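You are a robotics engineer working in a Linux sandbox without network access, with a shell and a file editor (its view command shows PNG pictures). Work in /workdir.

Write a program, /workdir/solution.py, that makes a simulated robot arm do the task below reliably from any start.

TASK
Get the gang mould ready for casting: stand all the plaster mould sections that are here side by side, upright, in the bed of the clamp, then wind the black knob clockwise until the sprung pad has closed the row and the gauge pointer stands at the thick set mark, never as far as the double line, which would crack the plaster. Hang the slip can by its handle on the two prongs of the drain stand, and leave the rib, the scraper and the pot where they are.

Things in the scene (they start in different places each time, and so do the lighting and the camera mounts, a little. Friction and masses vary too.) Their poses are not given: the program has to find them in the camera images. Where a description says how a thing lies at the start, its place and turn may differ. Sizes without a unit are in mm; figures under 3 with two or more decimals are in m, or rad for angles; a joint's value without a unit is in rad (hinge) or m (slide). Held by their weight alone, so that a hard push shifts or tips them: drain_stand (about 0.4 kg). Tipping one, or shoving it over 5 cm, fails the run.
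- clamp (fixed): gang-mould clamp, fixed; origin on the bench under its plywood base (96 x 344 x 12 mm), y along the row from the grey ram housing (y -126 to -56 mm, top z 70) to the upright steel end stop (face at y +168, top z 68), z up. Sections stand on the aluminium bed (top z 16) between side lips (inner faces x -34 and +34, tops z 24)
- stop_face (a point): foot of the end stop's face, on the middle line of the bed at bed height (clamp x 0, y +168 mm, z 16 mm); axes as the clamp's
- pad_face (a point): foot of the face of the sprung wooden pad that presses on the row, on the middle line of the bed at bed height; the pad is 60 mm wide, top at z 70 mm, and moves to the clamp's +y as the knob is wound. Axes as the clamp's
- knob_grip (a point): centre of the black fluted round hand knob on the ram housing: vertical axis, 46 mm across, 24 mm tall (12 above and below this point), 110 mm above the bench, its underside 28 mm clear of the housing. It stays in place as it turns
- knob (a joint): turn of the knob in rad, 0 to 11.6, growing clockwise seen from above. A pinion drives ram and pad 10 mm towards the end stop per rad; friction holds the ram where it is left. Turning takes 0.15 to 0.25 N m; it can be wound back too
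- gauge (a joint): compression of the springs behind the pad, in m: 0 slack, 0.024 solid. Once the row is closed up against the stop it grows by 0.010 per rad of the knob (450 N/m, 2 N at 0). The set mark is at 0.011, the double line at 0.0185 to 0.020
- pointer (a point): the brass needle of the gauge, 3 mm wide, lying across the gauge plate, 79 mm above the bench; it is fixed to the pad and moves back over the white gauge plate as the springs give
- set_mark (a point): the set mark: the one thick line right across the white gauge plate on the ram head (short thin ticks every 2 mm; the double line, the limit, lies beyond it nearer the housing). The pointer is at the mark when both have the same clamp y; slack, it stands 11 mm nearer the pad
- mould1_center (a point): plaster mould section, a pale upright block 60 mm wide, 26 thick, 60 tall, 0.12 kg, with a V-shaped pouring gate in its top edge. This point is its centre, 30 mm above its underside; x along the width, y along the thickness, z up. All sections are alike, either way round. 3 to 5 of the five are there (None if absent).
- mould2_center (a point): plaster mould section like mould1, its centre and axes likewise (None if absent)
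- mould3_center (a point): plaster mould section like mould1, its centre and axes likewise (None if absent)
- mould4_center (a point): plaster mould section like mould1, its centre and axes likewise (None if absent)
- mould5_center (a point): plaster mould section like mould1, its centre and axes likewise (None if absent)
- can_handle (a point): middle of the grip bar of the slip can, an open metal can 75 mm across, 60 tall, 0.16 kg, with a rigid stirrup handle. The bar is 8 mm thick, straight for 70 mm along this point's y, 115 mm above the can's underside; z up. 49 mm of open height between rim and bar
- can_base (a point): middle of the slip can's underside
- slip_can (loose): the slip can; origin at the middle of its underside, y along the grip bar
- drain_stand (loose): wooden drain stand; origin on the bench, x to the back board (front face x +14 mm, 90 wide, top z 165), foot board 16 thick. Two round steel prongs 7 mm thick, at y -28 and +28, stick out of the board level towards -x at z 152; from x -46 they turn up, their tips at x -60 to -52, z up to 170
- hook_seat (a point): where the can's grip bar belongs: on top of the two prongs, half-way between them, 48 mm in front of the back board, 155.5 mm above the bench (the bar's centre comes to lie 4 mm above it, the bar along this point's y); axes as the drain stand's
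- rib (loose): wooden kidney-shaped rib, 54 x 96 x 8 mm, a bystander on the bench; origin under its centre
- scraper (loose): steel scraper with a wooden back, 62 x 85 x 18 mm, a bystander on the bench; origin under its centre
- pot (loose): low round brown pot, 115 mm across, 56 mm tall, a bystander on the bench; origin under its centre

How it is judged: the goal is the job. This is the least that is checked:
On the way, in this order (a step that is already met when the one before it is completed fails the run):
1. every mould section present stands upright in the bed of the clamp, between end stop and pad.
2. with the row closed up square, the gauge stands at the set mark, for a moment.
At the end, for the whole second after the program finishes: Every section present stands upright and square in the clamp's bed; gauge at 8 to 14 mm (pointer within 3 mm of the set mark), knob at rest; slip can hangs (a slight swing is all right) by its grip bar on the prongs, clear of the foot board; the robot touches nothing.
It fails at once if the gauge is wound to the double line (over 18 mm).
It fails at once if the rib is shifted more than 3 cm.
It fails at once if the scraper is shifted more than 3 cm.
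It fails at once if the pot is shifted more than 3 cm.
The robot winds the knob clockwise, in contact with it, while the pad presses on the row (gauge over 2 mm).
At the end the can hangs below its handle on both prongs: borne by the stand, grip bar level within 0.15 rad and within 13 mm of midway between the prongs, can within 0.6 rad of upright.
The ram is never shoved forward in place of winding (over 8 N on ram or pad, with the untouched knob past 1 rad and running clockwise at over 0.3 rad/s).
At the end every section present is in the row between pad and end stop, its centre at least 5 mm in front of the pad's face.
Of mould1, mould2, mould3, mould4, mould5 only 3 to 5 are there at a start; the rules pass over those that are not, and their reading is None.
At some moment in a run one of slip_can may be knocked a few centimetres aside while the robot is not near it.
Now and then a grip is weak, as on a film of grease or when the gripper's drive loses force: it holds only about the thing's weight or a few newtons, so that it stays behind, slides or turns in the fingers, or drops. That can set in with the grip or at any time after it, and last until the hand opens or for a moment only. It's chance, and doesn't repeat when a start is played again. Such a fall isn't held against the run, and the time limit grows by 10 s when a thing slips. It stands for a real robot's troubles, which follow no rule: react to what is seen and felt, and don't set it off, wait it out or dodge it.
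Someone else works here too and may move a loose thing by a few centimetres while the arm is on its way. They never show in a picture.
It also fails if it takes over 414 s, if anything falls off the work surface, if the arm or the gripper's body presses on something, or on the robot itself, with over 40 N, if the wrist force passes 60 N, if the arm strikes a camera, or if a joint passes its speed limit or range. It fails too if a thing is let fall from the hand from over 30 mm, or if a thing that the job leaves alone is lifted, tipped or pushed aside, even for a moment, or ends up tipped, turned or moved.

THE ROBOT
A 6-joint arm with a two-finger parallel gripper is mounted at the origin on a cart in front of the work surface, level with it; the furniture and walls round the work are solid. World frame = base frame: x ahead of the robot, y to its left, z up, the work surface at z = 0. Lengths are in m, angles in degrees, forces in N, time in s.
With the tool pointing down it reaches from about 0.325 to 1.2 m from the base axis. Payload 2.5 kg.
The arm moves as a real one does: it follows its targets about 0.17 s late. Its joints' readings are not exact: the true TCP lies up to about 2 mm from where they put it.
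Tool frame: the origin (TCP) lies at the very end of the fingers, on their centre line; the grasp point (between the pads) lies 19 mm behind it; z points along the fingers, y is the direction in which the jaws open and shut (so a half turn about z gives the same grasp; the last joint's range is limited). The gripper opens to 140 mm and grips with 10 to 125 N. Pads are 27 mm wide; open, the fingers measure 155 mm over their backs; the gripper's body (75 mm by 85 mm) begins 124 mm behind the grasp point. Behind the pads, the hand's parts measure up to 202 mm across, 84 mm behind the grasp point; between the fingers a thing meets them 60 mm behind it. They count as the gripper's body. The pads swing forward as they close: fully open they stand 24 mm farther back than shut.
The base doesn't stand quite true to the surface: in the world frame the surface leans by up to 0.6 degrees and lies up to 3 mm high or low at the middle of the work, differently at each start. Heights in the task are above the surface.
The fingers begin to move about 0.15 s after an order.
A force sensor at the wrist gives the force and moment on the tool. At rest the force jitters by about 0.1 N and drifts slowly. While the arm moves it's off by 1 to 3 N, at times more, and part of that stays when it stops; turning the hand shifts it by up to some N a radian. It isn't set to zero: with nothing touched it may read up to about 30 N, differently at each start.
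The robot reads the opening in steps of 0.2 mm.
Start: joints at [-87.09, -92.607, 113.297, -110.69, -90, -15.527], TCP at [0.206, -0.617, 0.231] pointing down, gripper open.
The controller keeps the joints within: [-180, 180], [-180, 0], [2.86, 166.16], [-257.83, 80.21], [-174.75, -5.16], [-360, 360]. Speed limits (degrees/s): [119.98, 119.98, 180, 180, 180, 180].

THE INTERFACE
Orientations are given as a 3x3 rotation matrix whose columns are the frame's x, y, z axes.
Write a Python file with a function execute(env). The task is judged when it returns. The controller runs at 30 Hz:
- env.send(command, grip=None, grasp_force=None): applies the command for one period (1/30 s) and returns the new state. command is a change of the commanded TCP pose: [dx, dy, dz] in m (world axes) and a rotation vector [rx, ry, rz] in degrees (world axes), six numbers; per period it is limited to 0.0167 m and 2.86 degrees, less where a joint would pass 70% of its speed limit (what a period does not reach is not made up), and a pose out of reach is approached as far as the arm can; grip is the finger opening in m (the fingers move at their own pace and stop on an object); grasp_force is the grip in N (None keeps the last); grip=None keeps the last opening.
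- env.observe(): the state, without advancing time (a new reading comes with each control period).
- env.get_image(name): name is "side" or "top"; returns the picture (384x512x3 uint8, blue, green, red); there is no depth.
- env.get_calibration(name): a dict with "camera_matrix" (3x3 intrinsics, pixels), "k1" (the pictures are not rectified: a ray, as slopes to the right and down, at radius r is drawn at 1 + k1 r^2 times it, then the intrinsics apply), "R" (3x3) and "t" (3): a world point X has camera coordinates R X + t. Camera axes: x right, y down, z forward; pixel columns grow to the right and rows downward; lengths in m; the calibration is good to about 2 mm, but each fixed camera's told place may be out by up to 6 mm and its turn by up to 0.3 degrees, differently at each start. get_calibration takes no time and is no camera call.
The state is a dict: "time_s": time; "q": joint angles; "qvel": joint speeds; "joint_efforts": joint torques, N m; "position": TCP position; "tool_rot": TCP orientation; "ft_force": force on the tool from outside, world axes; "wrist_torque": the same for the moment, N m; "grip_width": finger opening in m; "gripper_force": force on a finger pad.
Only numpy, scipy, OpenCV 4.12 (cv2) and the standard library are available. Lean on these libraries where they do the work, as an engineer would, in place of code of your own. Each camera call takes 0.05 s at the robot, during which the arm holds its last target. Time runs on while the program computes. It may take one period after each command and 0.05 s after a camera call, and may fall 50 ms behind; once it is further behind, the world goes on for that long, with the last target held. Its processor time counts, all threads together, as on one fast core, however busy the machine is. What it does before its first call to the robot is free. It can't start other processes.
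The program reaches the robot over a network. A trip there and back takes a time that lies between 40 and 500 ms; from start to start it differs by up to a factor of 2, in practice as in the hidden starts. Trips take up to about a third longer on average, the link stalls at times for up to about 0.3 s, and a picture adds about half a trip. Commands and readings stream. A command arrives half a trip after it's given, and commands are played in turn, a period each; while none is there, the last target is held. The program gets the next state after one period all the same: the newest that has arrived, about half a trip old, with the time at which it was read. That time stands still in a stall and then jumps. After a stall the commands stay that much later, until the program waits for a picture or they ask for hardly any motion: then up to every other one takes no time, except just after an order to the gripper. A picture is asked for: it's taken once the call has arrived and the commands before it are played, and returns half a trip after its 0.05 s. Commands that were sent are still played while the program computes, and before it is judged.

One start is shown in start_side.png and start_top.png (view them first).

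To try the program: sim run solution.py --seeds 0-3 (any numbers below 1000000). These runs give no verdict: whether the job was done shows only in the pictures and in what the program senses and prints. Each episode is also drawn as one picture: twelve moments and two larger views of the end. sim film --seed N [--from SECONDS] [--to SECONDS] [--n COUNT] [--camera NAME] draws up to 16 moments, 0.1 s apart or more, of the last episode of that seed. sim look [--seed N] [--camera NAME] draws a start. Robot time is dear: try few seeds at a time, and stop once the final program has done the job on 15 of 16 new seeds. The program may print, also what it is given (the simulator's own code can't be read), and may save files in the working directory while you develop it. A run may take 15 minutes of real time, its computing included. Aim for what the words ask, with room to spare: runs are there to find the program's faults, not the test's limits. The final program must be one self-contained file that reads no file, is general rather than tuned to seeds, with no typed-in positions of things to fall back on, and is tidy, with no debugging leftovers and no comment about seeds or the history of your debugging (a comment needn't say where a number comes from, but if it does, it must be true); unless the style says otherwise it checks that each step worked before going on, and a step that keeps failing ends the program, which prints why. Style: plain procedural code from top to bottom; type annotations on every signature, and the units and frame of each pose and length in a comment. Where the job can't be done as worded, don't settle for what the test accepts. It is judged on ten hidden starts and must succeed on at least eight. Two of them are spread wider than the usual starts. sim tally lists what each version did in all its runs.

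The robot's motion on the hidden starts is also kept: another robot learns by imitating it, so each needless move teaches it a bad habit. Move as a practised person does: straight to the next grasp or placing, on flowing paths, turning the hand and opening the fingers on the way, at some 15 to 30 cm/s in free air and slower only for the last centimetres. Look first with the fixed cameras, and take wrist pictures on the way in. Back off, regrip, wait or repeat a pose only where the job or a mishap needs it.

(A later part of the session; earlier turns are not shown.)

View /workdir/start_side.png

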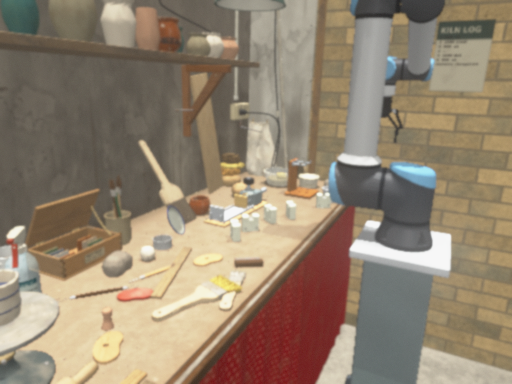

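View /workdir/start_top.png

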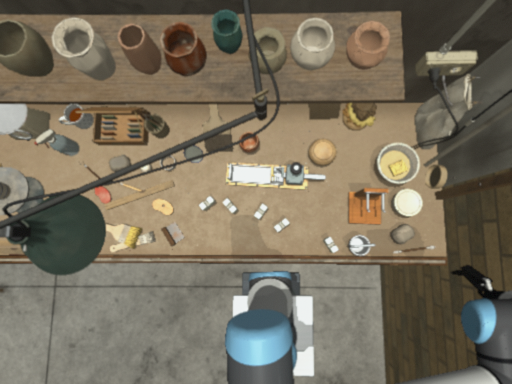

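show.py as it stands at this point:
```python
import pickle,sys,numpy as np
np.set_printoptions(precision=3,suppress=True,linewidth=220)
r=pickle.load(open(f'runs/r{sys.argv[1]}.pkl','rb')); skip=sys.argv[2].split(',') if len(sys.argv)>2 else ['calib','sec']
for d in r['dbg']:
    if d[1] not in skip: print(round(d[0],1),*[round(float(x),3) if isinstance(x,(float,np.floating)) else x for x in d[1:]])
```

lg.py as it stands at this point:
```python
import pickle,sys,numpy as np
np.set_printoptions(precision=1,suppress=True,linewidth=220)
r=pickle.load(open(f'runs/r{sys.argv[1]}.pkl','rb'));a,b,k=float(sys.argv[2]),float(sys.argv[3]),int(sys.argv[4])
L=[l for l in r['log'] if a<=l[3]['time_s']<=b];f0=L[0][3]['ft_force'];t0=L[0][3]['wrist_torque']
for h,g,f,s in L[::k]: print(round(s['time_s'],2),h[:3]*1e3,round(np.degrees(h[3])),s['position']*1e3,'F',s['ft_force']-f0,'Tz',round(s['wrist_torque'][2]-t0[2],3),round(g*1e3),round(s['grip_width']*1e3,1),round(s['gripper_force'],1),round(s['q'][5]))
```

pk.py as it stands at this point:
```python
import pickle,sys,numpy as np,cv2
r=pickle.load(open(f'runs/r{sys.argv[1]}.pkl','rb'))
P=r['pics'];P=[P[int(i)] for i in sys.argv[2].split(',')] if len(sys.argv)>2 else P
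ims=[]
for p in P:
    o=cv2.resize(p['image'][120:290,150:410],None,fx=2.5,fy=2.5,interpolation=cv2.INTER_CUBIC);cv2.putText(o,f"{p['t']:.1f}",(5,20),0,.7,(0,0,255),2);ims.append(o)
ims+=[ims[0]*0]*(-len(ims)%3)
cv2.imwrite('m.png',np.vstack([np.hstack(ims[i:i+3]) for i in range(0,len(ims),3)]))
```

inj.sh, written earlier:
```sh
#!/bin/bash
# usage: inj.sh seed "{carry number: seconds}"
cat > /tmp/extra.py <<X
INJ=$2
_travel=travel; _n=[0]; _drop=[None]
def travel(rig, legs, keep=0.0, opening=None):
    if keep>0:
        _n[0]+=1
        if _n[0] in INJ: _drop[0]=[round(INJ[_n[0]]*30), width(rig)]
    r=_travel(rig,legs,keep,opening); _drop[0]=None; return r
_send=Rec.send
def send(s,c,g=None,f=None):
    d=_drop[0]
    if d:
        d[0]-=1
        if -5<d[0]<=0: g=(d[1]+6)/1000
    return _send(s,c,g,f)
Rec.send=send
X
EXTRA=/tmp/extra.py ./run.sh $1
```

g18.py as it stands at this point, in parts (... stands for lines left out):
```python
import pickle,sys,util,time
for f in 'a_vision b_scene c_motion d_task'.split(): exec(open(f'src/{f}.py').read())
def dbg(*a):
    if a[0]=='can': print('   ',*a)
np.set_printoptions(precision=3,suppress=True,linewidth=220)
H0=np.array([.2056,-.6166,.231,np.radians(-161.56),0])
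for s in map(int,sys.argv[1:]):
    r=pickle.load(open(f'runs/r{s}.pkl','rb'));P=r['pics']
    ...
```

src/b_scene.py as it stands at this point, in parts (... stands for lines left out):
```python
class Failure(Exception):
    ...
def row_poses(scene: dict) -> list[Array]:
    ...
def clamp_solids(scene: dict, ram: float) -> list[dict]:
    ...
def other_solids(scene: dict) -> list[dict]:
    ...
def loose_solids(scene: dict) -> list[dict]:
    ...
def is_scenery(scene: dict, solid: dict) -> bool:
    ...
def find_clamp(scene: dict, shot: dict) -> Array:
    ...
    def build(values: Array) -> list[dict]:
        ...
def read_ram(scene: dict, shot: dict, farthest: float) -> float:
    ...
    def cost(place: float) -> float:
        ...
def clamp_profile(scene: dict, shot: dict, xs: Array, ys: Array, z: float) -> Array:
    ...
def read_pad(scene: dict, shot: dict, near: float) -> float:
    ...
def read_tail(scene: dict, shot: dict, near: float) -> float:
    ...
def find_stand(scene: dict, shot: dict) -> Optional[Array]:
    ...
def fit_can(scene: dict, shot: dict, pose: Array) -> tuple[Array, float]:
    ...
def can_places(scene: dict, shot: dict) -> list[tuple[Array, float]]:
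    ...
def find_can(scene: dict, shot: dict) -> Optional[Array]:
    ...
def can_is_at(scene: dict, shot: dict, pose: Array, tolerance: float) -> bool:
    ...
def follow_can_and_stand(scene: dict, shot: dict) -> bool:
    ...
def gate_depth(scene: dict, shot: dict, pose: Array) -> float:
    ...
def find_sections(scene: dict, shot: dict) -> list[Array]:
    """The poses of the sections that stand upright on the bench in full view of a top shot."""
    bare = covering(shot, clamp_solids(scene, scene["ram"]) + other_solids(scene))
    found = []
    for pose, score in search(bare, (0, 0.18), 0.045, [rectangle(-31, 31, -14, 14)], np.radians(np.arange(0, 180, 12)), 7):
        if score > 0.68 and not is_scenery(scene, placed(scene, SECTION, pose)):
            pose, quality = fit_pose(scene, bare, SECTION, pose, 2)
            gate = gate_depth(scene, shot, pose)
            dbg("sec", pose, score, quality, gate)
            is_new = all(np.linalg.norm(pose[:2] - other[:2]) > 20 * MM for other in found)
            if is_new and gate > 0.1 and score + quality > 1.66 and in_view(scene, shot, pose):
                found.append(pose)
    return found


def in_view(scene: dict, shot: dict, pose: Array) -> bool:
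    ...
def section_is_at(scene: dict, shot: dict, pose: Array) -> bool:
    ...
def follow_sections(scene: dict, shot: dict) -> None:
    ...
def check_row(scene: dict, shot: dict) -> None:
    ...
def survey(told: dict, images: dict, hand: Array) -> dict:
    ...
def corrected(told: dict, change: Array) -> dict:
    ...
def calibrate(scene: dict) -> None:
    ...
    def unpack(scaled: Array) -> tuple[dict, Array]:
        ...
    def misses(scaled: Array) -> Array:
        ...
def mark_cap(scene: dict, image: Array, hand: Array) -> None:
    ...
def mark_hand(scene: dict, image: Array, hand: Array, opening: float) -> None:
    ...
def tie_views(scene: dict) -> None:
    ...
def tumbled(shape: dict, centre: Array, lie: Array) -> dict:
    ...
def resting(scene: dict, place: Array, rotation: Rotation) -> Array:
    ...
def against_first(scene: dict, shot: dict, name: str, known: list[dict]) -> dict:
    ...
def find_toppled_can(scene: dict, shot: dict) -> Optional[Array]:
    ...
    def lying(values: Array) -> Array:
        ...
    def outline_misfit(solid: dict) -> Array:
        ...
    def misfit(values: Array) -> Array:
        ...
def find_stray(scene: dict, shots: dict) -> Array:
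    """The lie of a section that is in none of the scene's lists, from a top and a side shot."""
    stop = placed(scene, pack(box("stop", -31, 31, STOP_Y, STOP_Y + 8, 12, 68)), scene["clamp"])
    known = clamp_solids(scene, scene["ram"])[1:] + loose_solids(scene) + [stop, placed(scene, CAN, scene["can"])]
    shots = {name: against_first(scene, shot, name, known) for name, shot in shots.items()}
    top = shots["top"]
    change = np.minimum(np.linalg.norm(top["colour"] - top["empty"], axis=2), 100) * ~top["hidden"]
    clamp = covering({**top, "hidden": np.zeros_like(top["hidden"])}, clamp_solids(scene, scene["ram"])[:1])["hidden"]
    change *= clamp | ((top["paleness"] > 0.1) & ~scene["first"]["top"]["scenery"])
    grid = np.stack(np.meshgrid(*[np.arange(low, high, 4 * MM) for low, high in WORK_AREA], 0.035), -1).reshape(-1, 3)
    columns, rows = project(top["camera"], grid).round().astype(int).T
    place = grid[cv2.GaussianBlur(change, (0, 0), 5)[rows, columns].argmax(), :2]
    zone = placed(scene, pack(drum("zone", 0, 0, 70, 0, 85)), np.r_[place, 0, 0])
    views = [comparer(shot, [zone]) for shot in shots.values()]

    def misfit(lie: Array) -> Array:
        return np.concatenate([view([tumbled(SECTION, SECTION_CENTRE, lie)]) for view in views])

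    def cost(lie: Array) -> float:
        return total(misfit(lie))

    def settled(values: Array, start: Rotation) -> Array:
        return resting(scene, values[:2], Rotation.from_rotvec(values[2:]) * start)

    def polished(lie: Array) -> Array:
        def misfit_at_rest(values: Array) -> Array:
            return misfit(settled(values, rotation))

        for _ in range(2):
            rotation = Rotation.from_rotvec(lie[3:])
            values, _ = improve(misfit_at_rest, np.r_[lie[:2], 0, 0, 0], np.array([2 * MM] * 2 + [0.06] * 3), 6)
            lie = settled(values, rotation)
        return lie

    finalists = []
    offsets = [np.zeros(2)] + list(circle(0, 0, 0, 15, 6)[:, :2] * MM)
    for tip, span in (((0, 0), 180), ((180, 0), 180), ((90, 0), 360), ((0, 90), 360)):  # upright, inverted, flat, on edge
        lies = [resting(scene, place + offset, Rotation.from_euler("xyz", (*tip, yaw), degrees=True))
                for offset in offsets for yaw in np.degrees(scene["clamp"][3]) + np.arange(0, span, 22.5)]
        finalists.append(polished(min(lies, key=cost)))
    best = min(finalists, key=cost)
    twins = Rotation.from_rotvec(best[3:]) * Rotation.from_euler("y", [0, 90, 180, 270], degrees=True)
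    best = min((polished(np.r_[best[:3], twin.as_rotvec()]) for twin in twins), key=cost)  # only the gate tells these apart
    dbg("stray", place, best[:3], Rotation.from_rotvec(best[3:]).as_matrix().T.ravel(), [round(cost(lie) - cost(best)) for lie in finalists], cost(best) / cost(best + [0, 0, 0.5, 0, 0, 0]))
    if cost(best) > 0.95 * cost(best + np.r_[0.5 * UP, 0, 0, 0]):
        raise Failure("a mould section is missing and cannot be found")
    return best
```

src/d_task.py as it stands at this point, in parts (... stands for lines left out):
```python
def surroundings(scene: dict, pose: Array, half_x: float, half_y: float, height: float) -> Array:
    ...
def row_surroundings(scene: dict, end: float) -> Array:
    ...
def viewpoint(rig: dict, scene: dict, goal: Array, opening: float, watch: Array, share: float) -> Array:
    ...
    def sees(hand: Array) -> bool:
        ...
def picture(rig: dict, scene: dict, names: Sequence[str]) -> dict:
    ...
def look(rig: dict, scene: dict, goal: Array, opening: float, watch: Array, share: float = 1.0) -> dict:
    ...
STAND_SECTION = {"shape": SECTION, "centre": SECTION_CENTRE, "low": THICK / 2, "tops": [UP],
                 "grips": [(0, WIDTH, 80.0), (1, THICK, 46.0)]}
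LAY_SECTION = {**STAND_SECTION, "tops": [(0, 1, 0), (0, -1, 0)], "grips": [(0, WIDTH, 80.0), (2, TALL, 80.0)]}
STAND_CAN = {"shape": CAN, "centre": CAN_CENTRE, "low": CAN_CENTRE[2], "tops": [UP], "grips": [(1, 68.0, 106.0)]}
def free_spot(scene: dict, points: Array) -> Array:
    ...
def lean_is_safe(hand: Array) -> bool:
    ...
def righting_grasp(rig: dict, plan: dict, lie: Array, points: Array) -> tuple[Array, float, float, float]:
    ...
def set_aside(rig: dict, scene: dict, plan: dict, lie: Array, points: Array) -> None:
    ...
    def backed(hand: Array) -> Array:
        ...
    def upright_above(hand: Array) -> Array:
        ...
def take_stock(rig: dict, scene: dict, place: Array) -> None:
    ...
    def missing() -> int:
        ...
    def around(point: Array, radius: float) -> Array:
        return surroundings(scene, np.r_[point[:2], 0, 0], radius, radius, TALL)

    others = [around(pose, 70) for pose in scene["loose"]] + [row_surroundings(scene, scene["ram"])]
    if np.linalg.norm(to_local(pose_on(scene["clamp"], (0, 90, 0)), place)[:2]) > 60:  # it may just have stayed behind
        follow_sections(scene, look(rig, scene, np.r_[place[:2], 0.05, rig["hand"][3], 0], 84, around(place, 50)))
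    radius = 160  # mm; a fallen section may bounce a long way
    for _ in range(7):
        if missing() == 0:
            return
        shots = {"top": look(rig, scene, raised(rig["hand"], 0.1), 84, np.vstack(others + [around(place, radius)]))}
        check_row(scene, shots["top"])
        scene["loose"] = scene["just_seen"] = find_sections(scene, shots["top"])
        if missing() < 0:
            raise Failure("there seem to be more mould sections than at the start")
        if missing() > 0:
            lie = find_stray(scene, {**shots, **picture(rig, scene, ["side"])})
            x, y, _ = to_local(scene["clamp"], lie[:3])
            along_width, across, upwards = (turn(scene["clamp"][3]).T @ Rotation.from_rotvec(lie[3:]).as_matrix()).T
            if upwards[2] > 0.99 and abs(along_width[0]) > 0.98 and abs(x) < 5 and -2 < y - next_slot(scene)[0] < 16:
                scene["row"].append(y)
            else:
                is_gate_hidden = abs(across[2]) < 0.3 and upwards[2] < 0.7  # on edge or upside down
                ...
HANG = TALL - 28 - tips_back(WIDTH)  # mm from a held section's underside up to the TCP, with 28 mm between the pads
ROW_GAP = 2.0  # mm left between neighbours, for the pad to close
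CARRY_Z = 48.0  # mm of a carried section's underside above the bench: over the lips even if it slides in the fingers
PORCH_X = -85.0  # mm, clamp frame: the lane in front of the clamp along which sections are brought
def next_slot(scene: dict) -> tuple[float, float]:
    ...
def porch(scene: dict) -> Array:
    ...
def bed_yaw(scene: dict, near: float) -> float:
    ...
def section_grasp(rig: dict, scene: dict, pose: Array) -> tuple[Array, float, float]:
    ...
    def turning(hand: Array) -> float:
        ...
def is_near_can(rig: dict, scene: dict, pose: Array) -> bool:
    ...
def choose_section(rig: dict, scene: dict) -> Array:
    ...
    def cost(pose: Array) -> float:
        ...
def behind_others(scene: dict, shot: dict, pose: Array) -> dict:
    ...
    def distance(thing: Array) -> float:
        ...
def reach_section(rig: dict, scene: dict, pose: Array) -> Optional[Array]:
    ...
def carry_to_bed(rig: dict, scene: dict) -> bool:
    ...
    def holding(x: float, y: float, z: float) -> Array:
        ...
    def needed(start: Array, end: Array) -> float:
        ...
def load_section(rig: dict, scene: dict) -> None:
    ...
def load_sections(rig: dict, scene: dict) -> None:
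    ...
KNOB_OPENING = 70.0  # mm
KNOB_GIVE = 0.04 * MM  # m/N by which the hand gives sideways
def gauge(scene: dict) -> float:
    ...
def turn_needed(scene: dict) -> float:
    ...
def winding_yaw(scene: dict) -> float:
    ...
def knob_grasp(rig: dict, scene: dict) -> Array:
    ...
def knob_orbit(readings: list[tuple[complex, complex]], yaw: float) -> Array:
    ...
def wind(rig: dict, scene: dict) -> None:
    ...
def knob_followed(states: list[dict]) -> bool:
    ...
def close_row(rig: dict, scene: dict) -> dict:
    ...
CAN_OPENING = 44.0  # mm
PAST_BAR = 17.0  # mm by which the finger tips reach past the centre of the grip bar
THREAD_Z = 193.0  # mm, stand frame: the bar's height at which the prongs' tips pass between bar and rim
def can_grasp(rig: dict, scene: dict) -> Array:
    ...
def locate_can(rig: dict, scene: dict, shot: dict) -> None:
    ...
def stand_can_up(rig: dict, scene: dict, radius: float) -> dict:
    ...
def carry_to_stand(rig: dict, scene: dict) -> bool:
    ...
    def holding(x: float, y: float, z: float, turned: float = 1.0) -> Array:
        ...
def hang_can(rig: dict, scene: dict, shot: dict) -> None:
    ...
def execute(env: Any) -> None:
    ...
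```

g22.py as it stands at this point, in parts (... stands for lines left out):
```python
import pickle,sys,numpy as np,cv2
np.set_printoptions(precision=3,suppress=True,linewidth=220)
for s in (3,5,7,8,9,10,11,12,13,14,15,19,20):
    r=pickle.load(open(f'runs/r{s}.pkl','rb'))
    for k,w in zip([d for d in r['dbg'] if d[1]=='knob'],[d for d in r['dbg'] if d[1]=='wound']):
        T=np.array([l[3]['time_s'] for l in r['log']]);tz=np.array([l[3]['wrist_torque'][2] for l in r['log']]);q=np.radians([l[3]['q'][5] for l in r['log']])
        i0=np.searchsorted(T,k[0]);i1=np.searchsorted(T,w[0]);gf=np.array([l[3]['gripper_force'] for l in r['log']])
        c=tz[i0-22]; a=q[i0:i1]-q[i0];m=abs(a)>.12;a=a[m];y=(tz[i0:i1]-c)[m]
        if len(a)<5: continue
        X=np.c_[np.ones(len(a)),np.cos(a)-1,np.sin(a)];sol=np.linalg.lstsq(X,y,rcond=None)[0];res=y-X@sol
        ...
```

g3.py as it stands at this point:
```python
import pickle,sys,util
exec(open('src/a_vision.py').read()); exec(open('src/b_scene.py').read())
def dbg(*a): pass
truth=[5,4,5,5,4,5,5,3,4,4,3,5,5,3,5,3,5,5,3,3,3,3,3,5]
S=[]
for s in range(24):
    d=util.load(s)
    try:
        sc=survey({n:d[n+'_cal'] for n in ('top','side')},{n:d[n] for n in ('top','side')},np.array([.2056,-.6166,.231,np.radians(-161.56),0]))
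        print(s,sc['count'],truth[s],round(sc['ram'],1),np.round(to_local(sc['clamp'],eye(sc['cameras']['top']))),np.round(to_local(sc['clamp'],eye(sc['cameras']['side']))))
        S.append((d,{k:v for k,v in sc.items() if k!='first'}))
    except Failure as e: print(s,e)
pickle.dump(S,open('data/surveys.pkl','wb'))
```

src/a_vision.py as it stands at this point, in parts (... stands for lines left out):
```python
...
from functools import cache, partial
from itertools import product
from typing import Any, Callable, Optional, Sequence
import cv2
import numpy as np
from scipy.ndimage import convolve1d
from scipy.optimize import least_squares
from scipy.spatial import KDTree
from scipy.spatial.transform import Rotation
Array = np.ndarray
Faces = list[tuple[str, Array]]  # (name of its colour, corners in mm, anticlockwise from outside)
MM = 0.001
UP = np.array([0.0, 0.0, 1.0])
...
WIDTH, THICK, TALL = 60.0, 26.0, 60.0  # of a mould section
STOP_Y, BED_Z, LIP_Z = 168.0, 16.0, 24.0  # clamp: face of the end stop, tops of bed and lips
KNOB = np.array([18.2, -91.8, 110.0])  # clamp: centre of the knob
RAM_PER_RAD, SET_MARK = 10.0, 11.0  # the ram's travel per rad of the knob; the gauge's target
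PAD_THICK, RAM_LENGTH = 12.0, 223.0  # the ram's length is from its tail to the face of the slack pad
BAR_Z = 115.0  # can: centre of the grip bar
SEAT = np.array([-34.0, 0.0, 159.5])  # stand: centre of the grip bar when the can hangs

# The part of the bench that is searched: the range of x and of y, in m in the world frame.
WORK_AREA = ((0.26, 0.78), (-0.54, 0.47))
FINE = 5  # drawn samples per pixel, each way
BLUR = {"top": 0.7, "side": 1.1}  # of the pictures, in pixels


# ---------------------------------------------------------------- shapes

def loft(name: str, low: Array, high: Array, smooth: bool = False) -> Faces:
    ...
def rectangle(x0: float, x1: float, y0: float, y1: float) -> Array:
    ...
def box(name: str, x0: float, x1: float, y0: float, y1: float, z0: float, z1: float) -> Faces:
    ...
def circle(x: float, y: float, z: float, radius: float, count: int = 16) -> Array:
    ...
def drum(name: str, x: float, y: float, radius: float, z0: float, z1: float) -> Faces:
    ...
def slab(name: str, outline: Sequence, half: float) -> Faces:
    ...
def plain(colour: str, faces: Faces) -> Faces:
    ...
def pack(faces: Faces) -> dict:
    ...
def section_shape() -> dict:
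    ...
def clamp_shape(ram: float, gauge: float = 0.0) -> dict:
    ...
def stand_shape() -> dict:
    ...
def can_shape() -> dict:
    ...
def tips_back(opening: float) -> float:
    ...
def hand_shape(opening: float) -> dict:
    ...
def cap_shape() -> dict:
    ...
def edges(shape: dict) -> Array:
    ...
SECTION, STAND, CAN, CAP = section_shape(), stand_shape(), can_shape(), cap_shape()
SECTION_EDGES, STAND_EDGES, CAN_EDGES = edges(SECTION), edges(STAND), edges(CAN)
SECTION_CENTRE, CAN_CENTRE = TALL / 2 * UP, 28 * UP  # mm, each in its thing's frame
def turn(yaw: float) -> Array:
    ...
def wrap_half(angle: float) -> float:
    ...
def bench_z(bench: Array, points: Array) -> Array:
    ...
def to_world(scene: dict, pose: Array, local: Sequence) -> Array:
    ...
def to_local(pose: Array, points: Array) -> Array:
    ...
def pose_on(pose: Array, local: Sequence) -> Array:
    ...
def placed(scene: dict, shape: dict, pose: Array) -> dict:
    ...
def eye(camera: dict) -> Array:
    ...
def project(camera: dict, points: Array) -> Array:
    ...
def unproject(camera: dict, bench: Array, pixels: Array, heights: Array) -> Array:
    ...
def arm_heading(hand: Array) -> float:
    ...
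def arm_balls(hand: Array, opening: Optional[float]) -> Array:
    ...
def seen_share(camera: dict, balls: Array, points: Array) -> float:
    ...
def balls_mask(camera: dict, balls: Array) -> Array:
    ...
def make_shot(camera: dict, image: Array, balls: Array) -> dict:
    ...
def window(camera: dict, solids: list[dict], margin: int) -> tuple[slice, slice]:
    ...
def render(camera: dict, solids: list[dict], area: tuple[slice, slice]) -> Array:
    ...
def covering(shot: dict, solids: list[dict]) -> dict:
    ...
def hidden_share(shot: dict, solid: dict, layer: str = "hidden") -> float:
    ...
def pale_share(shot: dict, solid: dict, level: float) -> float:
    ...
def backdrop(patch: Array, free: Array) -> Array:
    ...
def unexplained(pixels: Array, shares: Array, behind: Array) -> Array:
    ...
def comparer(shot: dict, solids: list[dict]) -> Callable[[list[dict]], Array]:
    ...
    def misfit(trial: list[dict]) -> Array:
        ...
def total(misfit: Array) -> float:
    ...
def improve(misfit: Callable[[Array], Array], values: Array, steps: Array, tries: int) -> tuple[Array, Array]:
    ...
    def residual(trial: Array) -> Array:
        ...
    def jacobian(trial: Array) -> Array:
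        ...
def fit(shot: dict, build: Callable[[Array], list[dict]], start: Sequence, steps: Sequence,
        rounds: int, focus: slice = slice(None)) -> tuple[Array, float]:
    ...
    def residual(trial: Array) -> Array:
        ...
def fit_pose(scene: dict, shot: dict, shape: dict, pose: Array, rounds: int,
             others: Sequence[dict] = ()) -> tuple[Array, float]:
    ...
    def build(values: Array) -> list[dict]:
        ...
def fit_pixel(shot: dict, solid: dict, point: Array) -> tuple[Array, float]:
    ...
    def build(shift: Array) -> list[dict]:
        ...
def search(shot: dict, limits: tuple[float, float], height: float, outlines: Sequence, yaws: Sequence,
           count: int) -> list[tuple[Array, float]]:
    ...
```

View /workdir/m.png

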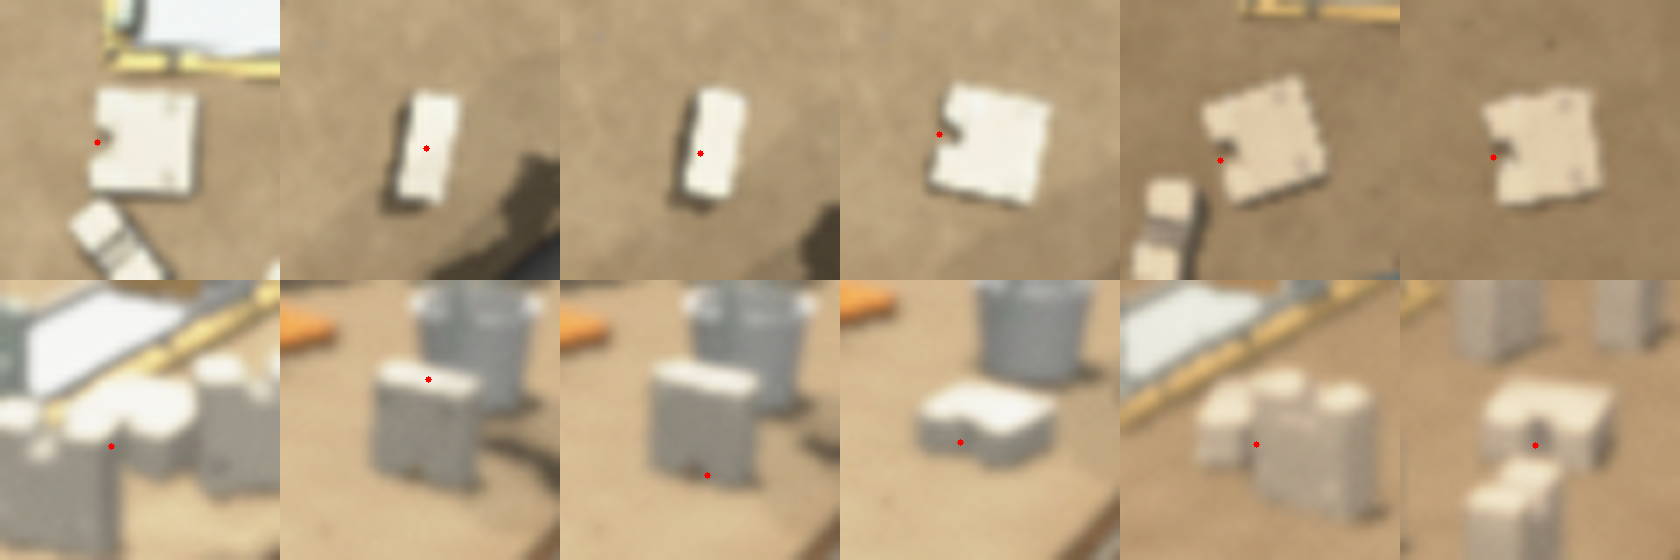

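```bash
cd /workdir && export OMP_NUM_THREADS=1 OPENBLAS_NUM_THREADS=1; python3 - <<'E'
def sub(p,a,b):
    s=open(p).read(); assert s.count(a)==1,(p,a,s.count(a)); open(p,'w').write(s.replace(a,b))
def between(p,a,b,new):
    s=open(p).read(); i=s.index(a); j=s.index(b,i); open(p,'w').write(s[:i]+new+s[j:])
A,B,C,D=[f'src/{f}.py' for f in 'a_vision b_scene c_motion d_task'.split()]
s=open(B).read();i=s.index('    twins = Rotation.from_rotvec(best[3:])')
s=s[:i]+'''    if cost(best) > 0.95 * cost(best + np.r_[0.5 * UP, 0, 0, 0]):
        raise Failure("a mould section is missing and cannot be found")
    twins = Rotation.from_rotvec(best[3:]) * Rotation.from_euler("y", [0, 90, 180, 270], degrees=True)  # but for the gate
    across, upness = twins[0].as_matrix()[:, 1], twins.as_matrix()[:, 2, 2]
    if abs(across[2]) > 0.3:
        best = min((polished(np.r_[best[:3], twin.as_rotvec()]) for twin in twins), key=cost)
    else:
        pose = np.r_[best[:2], best[2] - bench_z(scene["bench"], best) - TALL / 2 * MM, np.arctan2(-across[0], across[1])]
        best[3:] = twins[upness.argmax() if gate_depth(scene, top, pose) > 0.1 else upness.argmin()].as_rotvec()
    dbg("stray", place, best[:3], Rotation.from_rotvec(best[3:]).as_matrix().T.ravel(), [round(cost(lie) - cost(best)) for lie in finalists], cost(best) / cost(best + [0, 0, 0.5, 0, 0, 0]))
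    return best
'''
s=s.replace('''    """The lie of a section that is in none of the scene's lists, from a top and a side shot."""''','''    """The lie of a section that is in none of the scene's lists, from a top and a side shot.

    One that stands with no gate on top is given as upside down, though it may be on edge.
    """''')
open(B,'w').write(s)
sub(D,"upwards[2] < 0.7  # on edge or upside down","upwards[2] < 0")
E
F="calib,sec,tie,hand,cap,check,stand,can,canmove,knob,wound,clamp,canat,canpale,ram,row"; ./inj.sh 22 "{2:1.05}"; python3 show.py 22 $F;  ./inj.sh 23 "{3:1.3}"; python3 show.py 23 $F; ./inj.sh 19 "{3:1.25}"; python3 show.py 19 $F
```

```text
seed 22: stopped at 18.78 s: the force at the wrist passed 60 N (18.78 s, 0.8 s of it while the program computed)
  peaks (forces smoothed over 0.04 s; joint_speed as a share of its limit): {'wrist_N': 75.42, 'joint_speed': 0.49}
seed 22 drawn, picture: /workdir/pics/film_72_22.png
5.7 grasp [ 0.468  0.031  0.027 -2.01   0.   ] 84.0 64.003
9.6 carry 0.075
14.1 grasp [ 0.484  0.211  0.027 -2.385  0.   ] 84.0 36.75
16.8 carry 0.074
seed 23: ran (66.76 s, 2.46 s of it while the program computed)
  peaks (forces smoothed over 0.04 s; joint_speed as a share of its limit): {'wrist_N': 22.97, 'joint_speed': 0.51}; upsets: ['mould1 was moved 27 mm at 11.0 s', 'slip_can knocked at 29.2 s']
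  printed:
    Done: 5 sections are clamped and the can hangs on the stand.
seed 23 drawn, picture: /workdir/pics/film_73_23.png
4.4 grasp [ 0.465 -0.264  0.03  -3.777  0.   ] 84.0 21.304
8.7 carry 0.077
13.9 grasp [ 0.465  0.144  0.03  -1.955  0.   ] 84.0 23.885
17.2 carry 0.078
22.1 grasp [ 0.466  0.253  0.03  -2.789  0.   ] 84.0 42.836
25.2 carry 0.078
29.8 grasp [ 0.421 -0.124  0.031 -2.775  0.   ] 84.0 23.907
32.4 carry 0.078
37.2 grasp [ 0.388  0.315  0.029 -3.183  0.   ] 84.0 103.375
40.0 carry 0.078
54.5 pad -0.165 22.961 11.125
54.5 followed [ 0.151  0.084 -0.475] -0.024 100
seed 19: ran (63.72 s, 2.01 s of it while the program computed)
  peaks (forces smoothed over 0.04 s; joint_speed as a share of its limit): {'wrist_N': 16.45, 'joint_speed': 0.6}; upsets: ['slip_can knocked at 7.0 s']
  printed:
    A section slipped from the fingers.
    Done: 3 sections are clamped and the can hangs on the stand.
seed 19 drawn, picture: /workdir/pics/film_74_19.png
5.2 grasp [ 0.511 -0.063  0.027 -2.076  0.   ] 84.0 18.549
8.7 carry 0.076
13.5 grasp [ 0.531  0.382  0.029 -3.237  0.   ] 84.0 126.199
16.0 carry 0.076
20.9 grasp [ 0.419  0.096  0.028 -1.686  0.   ] 84.0 130.497
23.4 carry 0.076
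25.9 brake 25.867 [-0.678 -0.763  0.108] 49.693
30.8 grasp [ 0.514  0.127  0.028 -0.439  0.   ] 84.0 24.436
33.2 carry 0.076
52.1 pad -0.665 12.855 4.988
52.1 followed [ 0.155 -0.15   0.007] -0.025 220
```

```bash
cd /workdir && python3 lg.py 22 17.6 19 2 | cut -c1-140; sim film --seed 22 --from 17.7 --to 18.8 --n 12 --camera side; python3 pk.py 23 0,10,11
```

View /workdir/m.png

```text
17.62 [524.6 224.   74.5] -164 [483.5 211.3  31.5] F [0. 0. 0.] Tz 0.0 0 59.8 10.3 51
17.68 [532.6 226.4  74.4] -169 [483.5 211.3  36.8] F [ 0.4 -0.1 -0.4] Tz -0.001 0 59.8 10.3 51
17.7 [541.5 228.5  74.2] -173 [483.5 211.3  38.4] F [ 0.2 -0.1 -0.5] Tz 0.004 0 59.8 10.3 51
17.76 [552.  230.1  73.6] -176 [483.7 211.4  45.2] F [ 0.5 -0.6  1.2] Tz 0.007 68 59.8 10.3 51
17.82 [564.2 231.1  72.5] -177 [484.3 211.5  53.6] F [-1.1  0.4  1.6] Tz 0.005 68 59.8 10.3 51
17.95 [577.2 231.9  71.3] -177 [488.5 212.8  66.6] F [-2.2 -0.6  2.4] Tz 0.004 68 59.8 10.3 54
18.02 [590.5 232.7  70. ] -177 [493.2 214.3  70.6] F [-2.3  0.4  1.2] Tz -0.002 68 59.8 10.3 57
18.07 [603.6 233.4  68.7] -177 [497.7 215.6  72.3] F [-2.   0.3  0.9] Tz -0.006 68 59.8 10.3 61
18.08 [615.4 234.3  67. ] -177 [499.2 216.1  72.7] F [-2.3  0.9  1. ] Tz -0.019 68 59.8 10.3 62
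18.15 [623.7 235.5  64.4] -177 [505.8 218.2  73.7] F [-2.5 -0.1  1.2] Tz -0.01 68 59.8 10.3 66
18.22 [627.8 237.   60.6] -177 [512.9 220.3  74.2] F [-1.9 -0.1  1.2] Tz -0.014 0 59.8 10.3 71
18.33 [628.8 238.7  56.5] -177 [526.3 224.4  74.4] F [-1.3  1.2 -0.2] Tz -0.033 0 59.8 10.3 80
18.4 [628.8 240.3  52.8] -177 [534.8 226.5  74.3] F [-0.3  1.5  0.2] Tz -0.021 0 59.8 10.3 84
18.43 [628.7 241.7  50. ] -177 [538.2 227.3  74.2] F [-0.5  0.2  0.7] Tz -0.016 0 59.8 10.3 86
picture: /workdir/pics/part_2_22.png
```

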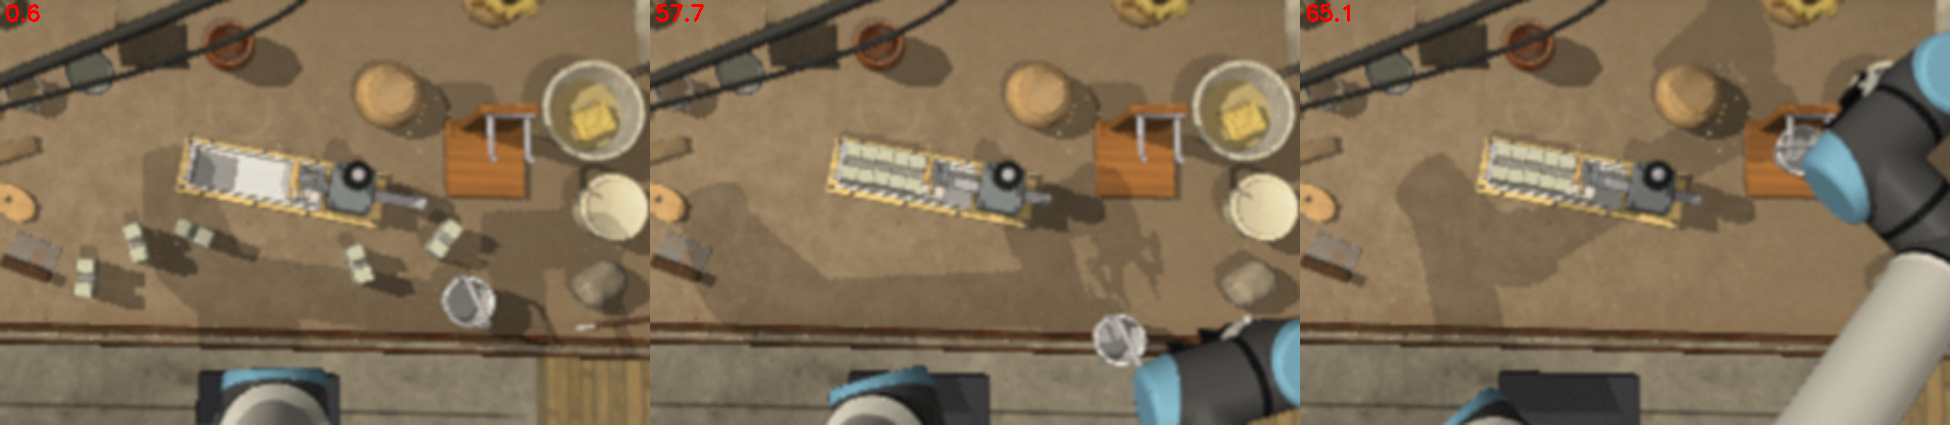

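```bash
cd /workdir && cat > mo.py <<'E'
import pickle,sys,numpy as np,cv2
out=[]
for s in sys.argv[1:]:
    r=pickle.load(open(f'runs/r{s}.pkl','rb'));L=r['log']
    t=np.array([l[3]['time_s'] for l in L]);P=np.array([l[3]['position'] for l in L]);q=np.array([l[3]['q'][5] for l in L]);g=np.array([l[3]['grip_width'] for l in L])
    _,i=np.unique(t,return_index=True);t,P,q,g=t[i],P[i],q[i],g[i]
    im=np.full((420,2000,3),255,np.uint8)
    xy=np.c_[(0.45-P[:,1])*650,(0.75-P[:,0])*650].astype(int)
    for k in range(1,len(t)): cv2.line(im,tuple(xy[k-1].tolist()),tuple(xy[k].tolist()),(0,0,255) if g[k]<.065 else (255,0,0),1,cv2.LINE_AA)
    X=720+t*1270/t[-1];v=np.r_[0,np.linalg.norm(np.diff(P,axis=0),axis=1)/np.diff(t)]
    for y,c in ((130-v*350,(0,0,0)),(280-P[:,2]*550,(0,140,0)),(350-q/6,(200,0,200))): cv2.polylines(im,[np.c_[X,y].astype(np.int32)],False,c)
    for p in r['pics']: cv2.circle(im,(int(720+p['t']*1270/t[-1]),138),3,(0,0,255),-1)
    for k in range(0,int(t[-1]),5): cv2.putText(im,str(k),(int(720+k*1270/t[-1]),415),0,.4,(0,0,0))
    out.append(im)
cv2.imwrite('m.png',np.vstack(out))
E
python3 mo.py 23 12 21
```

View /workdir/m.png

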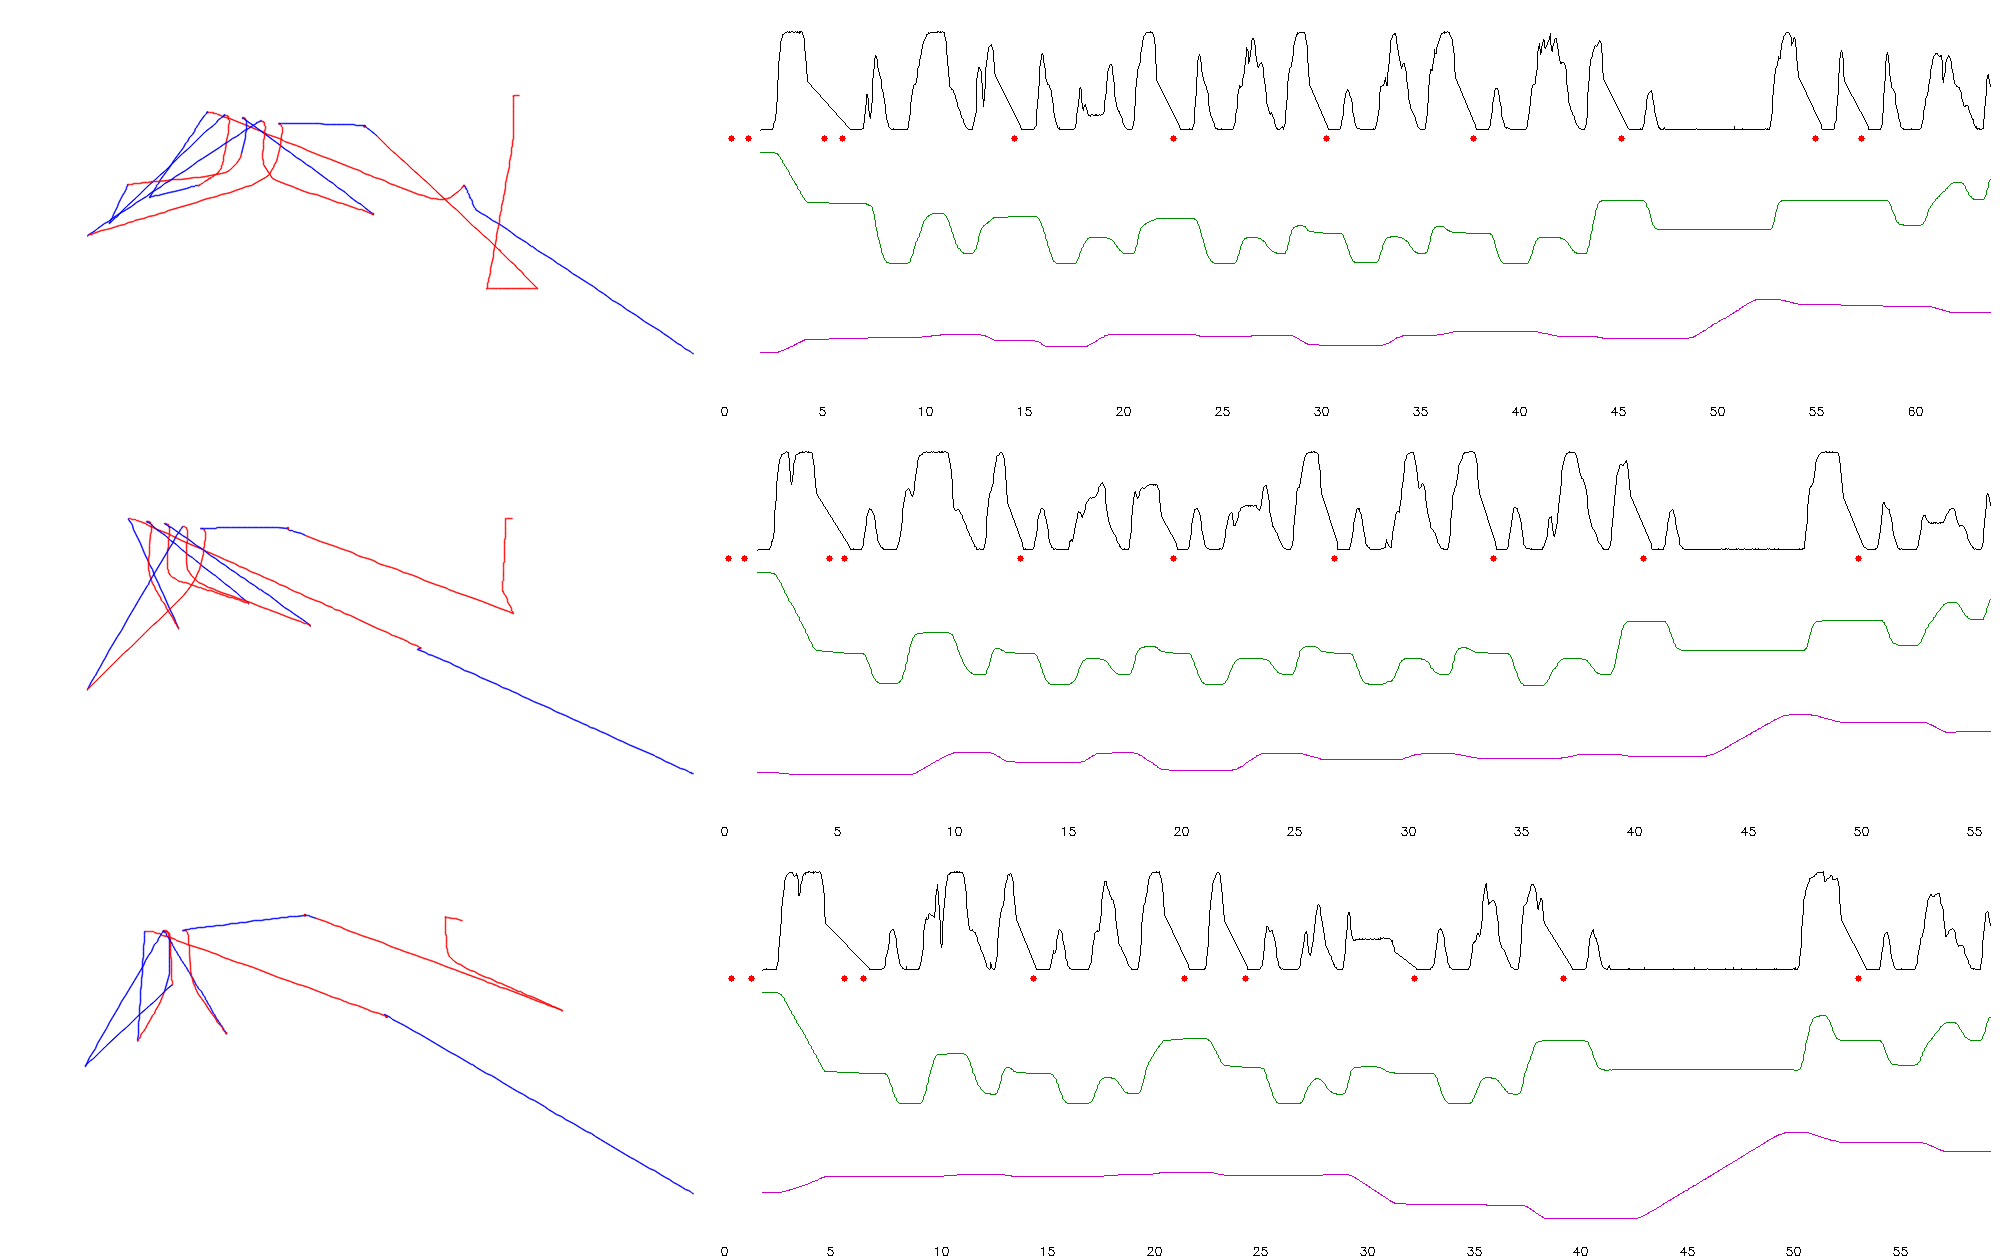

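```bash
cd /workdir && export OMP_NUM_THREADS=1 OPENBLAS_NUM_THREADS=1; sed -i 's/WORK_AREA = ((0.26, 0.78), (-0.54, 0.47))/WORK_AREA = ((0.26, 0.78), (-0.56, 0.54))/' src/a_vision.py; python3 g3.py | awk '$2!=$3'; python3 - <<'E'
import pickle,numpy as np
np.set_printoptions(precision=3,suppress=True,linewidth=220)
for f in 'a_vision b_scene'.split(): exec(open(f'src/{f}.py').read())
S=pickle.load(open('data/surveys.pkl','rb'));print(len(S))
for k in ('clamp','stand','can'):
    a=np.array([sc[k] for d,sc in S]);print(k,a.min(0),a.max(0))
a=np.vstack([sc['loose'] for d,sc in S]);print('sec',a.min(0),a.max(0))
a=np.vstack([to_local(sc['clamp'],np.array(sc['loose'])[:,:3]) for d,sc in S]);print('sec local',a.min(0),a.max(0))
a=np.array([to_local(sc['stand'],sc['can'][:3]) for d,sc in S]);print('can local',a.min(0),a.max(0))
log=[]
def dbg(*a): log.append(a)
H0=np.array([.2056,-.6166,.231,np.radians(-161.56),0])
for d,_ in S: survey({n:d[n+'_cal'] for n in ('top','side')},{n:d[n] for n in ('top','side')},H0)
a=np.array([l[2:] for l in log if l[0]=='sec']);ok=(a[:,2]>.1)&(a[:,0]+a[:,1]>1.66)
print('accepted min',a[ok].min(0),(a[ok,0]+a[ok,1]).min());print('rejected\n',a[~ok])
print('clamp q',min(l[2] for l in log if l[0]=='clamp'),'can',np.array([l[2:] for l in log if l[0]=='can']).min(0))
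E
```

```text
24
clamp [ 0.553 -0.021  0.    -0.198] [0.649 0.181 0.    0.177]
stand [ 0.505 -0.384  0.    -0.466] [ 0.67  -0.232  0.     0.098]
can [ 0.326 -0.414  0.     0.008] [ 0.533 -0.248  0.     3.012]
sec [ 0.331 -0.277  0.    -0.105] [0.551 0.39  0.    3.112]
sec local [-324.049 -356.51     0.   ] [-19.415 362.663   0.   ]
can local [-270.352 -195.483    0.   ] [-53.52  84.9    0.  ]
accepted min [0.754 0.836 0.193] 1.7278836822858996
rejected
 [[ 0.86   0.85  -0.067]
 [ 0.694  0.841 -0.031]
 [ 0.86   0.828 -0.143]
 [ 0.687  0.722  0.102]
 [ 0.873  0.856  0.027]
 [ 0.681  0.816  0.099]
 [ 0.856  0.847 -0.184]
 [ 0.848  0.844 -0.121]
 [ 0.861  0.827 -0.129]
 [ 0.857  0.818 -0.097]
 [ 0.863  0.815 -0.155]
 [ 0.684  0.706  0.121]
 [ 0.681  0.867 -0.024]
 [ 0.866  0.845 -0.031]
 [ 0.853  0.835 -0.032]
 [ 0.69   0.699  0.116]
 [ 0.86   0.829 -0.166]
 [ 0.694  0.767  0.088]
 [ 0.683  0.729  0.124]
 [ 0.835  0.819 -0.04 ]
 [ 0.686  0.846  0.071]
 [ 0.862  0.839 -0.194]
 [ 0.685  0.708  0.105]
 [ 0.856  0.828 -0.12 ]
 [ 0.689  0.763  0.1  ]
 [ 0.849  0.839 -0.17 ]
 [ 0.691  0.812  0.1  ]
 [ 0.864  0.838 -0.152]
 [ 0.707  0.916 -0.192]
 [ 0.858  0.83  -0.183]
 [ 0.694  0.777 -0.023]
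 [ 0.862  0.806 -0.144]
 [ 0.692  0.733  0.108]
 [ 0.867  0.856 -0.139]
 [ 0.693  0.723  0.079]
 [ 0.687  0.89  -0.31 ]
 [ 0.859  0.789 -0.104]
 [ 0.71   0.881 -0.234]
 [ 0.683  0.695  0.088]
 [ 0.837  0.886 -0.08 ]
 [ 0.688  0.841  0.057]
 [ 0.862  0.837 -0.136]
 [ 0.859  0.818 -0.147]
 [ 0.702  0.742 -0.033]
 [ 0.681  0.704  0.105]
 [ 0.842  0.815 -0.026]]
clamp q 0.815164893268822 can [0.835 0.675 1.   ]
```

```bash
cd /workdir && export OMP_NUM_THREADS=1 OPENBLAS_NUM_THREADS=1; python3 - <<'E'
import pickle,numpy as np
np.set_printoptions(precision=3,suppress=True,linewidth=220)
for f in 'a_vision b_scene'.split(): exec(open(f'src/{f}.py').read())
S=pickle.load(open('data/surveys.pkl','rb'))
log=[]
def dbg(*a): log.append(a)
H0=np.array([.2056,-.6166,.231,np.radians(-161.56),0])
for d,_ in S: survey({n:d[n+'_cal'] for n in ('top','side')},{n:d[n] for n in ('top','side')},H0)
a=np.array([[*l[1][:2],*l[2:]] for l in log if l[0]=='sec']);ok=(a[:,4]>.1)&(a[:,2]+a[:,3]>1.66)
print(a[~ok][np.argsort(a[~ok][:,1])][::2]);print(np.sort(a[ok,4])[:6],np.sort(a[ok,3])[:6],np.sort(a[ok,2])[:6])
E
```

```text
[[ 0.64  -0.562  0.684  0.706  0.121]
 [ 0.646 -0.561  0.681  0.816  0.099]
 [ 0.645 -0.561  0.69   0.699  0.116]
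 [ 0.632 -0.558  0.692  0.733  0.108]
 [ 0.634 -0.555  0.687  0.722  0.102]
 [ 0.637 -0.55   0.683  0.695  0.088]
 [ 0.753 -0.503  0.694  0.767  0.088]
 [ 0.747 -0.467  0.691  0.812  0.1  ]
 [ 0.426  0.386  0.681  0.867 -0.024]
 [ 0.452  0.392  0.694  0.841 -0.031]
 [ 0.412  0.414  0.707  0.916 -0.192]
 [ 0.376  0.499  0.837  0.886 -0.08 ]
 [ 0.373  0.501  0.858  0.83  -0.183]
 [ 0.381  0.506  0.842  0.815 -0.026]
 [ 0.38   0.508  0.859  0.818 -0.147]
 [ 0.381  0.51   0.873  0.856  0.027]
 [ 0.38   0.511  0.862  0.839 -0.194]
 [ 0.381  0.511  0.867  0.856 -0.139]
 [ 0.376  0.511  0.849  0.839 -0.17 ]
 [ 0.374  0.511  0.862  0.806 -0.144]
 [ 0.374  0.512  0.848  0.844 -0.121]
 [ 0.374  0.514  0.86   0.828 -0.143]
 [ 0.386  0.516  0.853  0.835 -0.032]]
[0.193 0.2   0.208 0.214 0.219 0.227] [0.836 0.955 0.958 0.963 0.964 0.964] [0.754 0.838 0.855 0.856 0.859 0.861]
```

```bash
cd /workdir && export OMP_NUM_THREADS=1 OPENBLAS_NUM_THREADS=1; sed -i 's/(-0.56, 0.54))/(-0.54, 0.49))/' src/a_vision.py; sed -i 's/if is_new and gate > 0.1 and/if is_new and gate > 0.12 and/; s/np.radians(np.arange(0, 180, 12)), 7)/np.radians(np.arange(0, 180, 12)), 8)/' src/b_scene.py; cat > build.py <<'E'
import re,ast
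s=''.join(open(f'src/{f}.py').read().rstrip('\n')+'\n\n' for f in 'a_vision b_scene c_motion d_task'.split())
s='\n'.join(l for l in s.split('\n') if not l.lstrip().startswith(('dbg(','DEV[')))
s=re.sub(r'\n{4,}','\n\n\n',s).rstrip('\n')+'\n'
open('solution.py','w').write(s)
t=ast.parse(s)
for n in ast.walk(t):
    if isinstance(n,ast.FunctionDef):
        if n.returns is None or any(a.annotation is None for a in n.args.args): print('annot',n.name)
        names={x.id for x in ast.walk(n) if isinstance(x,ast.Name) and isinstance(x.ctx,ast.Load)}
        for v in {x.id for x in ast.walk(n) if isinstance(x,ast.Name) and isinstance(x.ctx,ast.Store)}|{a.arg for a in n.args.args}:
            if v not in names and v!='_': print('unused',n.name,v)
    if isinstance(n,ast.Lambda): print('lambda',n.lineno)
used={x.id for x in ast.walk(t) if isinstance(x,ast.Name) and isinstance(x.ctx,ast.Load)}
for n in t.body:
    for v in ([n.name] if isinstance(n,(ast.FunctionDef,ast.ClassDef)) else [a.asname or a.name for a in n.names] if isinstance(n,(ast.Import,ast.ImportFrom)) else [x.id for x in ast.walk(n) if isinstance(x,ast.Name) and isinstance(x.ctx,ast.Store)] if isinstance(n,ast.Assign) else []):
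        if v not in used and v!='execute': print('unused top',v)
for i,l in enumerate(s.split('\n'),1):
    if len(l)>120: print('long',i,len(l),l.strip()[:150])
print(len(s.split('\n')),'lines')
E
python3 build.py
```

```text
unused check_row quality
unused set_aside is_held
long 110 121 + plain("grey", box("head", -30, 30, head, head + 8, 18, 70) + box("spring", 12, 26, head + 8, pad - 22, 36, 52))
long 111 124 + plain("wood", box("pad", -30, 30, pad - PAD_THICK, pad, 18, 70)) + box("lip", -38, -34, -46, STOP_Y, BED_Z, LIP_Z)
long 357 121 spread = cv2.GaussianBlur(stack, (0, 0), 1.2) + 1e-3 * cv2.GaussianBlur(stack, (0, 0), 4) + 1e-7 * stack.mean((0, 1))
long 406 121 result = least_squares(residual, origin, jacobian, loss="soft_l1", f_scale=12, max_nfev=tries, xtol=0.03, ftol=0.005)
long 563 124 fits = [fit_pose(scene, shot, STAND, search(shot, (-0.3, -0.6), 0.016, [rectangle(-92, 32, -63, 63)], part, 1)[0][0], 3)
long 643 123 for pose, score in search(bare, (0, 0.18), 0.045, [rectangle(-31, 31, -14, 14)], np.radians(np.arange(0, 180, 12)), 8):
long 848 122 starts = [np.r_[place[:2], heading, roll] for heading in np.radians(np.arange(0, 360, 12)) for roll in (-0.8, 0, 0.8)]
long 896 122 for tip, span in (((0, 0), 180), ((180, 0), 180), ((90, 0), 360), ((0, 90), 360)):  # upright, inverted, flat, on edge
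long 903 122 twins = Rotation.from_rotvec(best[3:]) * Rotation.from_euler("y", [0, 90, 180, 270], degrees=True)  # but for the gate
long 908 122 pose = np.r_[best[:2], best[2] - bench_z(scene["bench"], best) - TALL / 2 * MM, np.arctan2(-across[0], across[1])]
long 1047 124 things += [(clamp_edges(round(scene["ram"])), scene["clamp"]), (STAND_EDGES, scene["stand"]), (CAN_EDGES, scene["can"])]
long 1062 125 return float(min(np.max([abs(x) - half_x, abs(y) - half_y, start - z], axis=0).min() for half_x, half_y, start in parts))
long 1099 127 """Take the hand over the world points (m) and down to a goal pose, opened (mm) round a thing whose top is at z top (m)."""
long 1109 125 """World points (m) that fill an oval round a thing's pose, at its foot and at a height (half sizes and height in mm)."""
long 1116 122 return to_world(scene, scene["clamp"], [(x, y, BED_Z + TALL) for x in (-36, 36) for y in np.linspace(end, STOP_Y, 5)])
long 1131 124 free = ((np.linalg.norm(places, axis=1) > 0.36) & (abs(places[:, 0] - 0.46) < 0.21) & (abs(places[:, 1] + 0.06) < 0.48))
long 1210 123 options += [(abs(quarters), rank, quarters * np.pi / 2 - tilt, yaw, size, opening) for quarters in range(-2, 3)
long 1228 122 if abs(roll) < 0.5 and np.linalg.norm(spot[:2] - lie[:2]) < 0.04:  # no room to lean on this side of it: turn it round
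long 1246 121 legs = [(lifted, 0.1), (turning, 0.15), (arrived, 0.15), (raised(release, release[2] + 0.012), 0.1), (release, SLOW)]
long 1358 122 return covering(shot, [placed(scene, SECTION, other) for other in scene["loose"] if distance(other) < distance(pose)])
long 1379 123 watch = [surroundings(scene, pose, half_size, half_size - 12, TALL), surroundings(scene, scene["can"], 85, 85, 60)]
long 1405 121 if entry <= slot - 5 and needed(beside, beside) < beside[2]:  # in from the side: the lower, the less comes of a slip
long 1430 122 set_aside(rig, scene, STAND_SECTION, np.r_[to_world(scene, pose, SECTION_CENTRE), pose[3] * UP], obstacles(scene))
long 1577 122 shot = look(rig, scene, can_grasp(rig, scene), CAN_OPENING, surroundings(scene, scene["can"], radius, radius, 60))
long 1586 122 shot = look(rig, scene, can_grasp(rig, scene), CAN_OPENING, surroundings(scene, scene["can"], radius, radius, 90))
1655 lines
```

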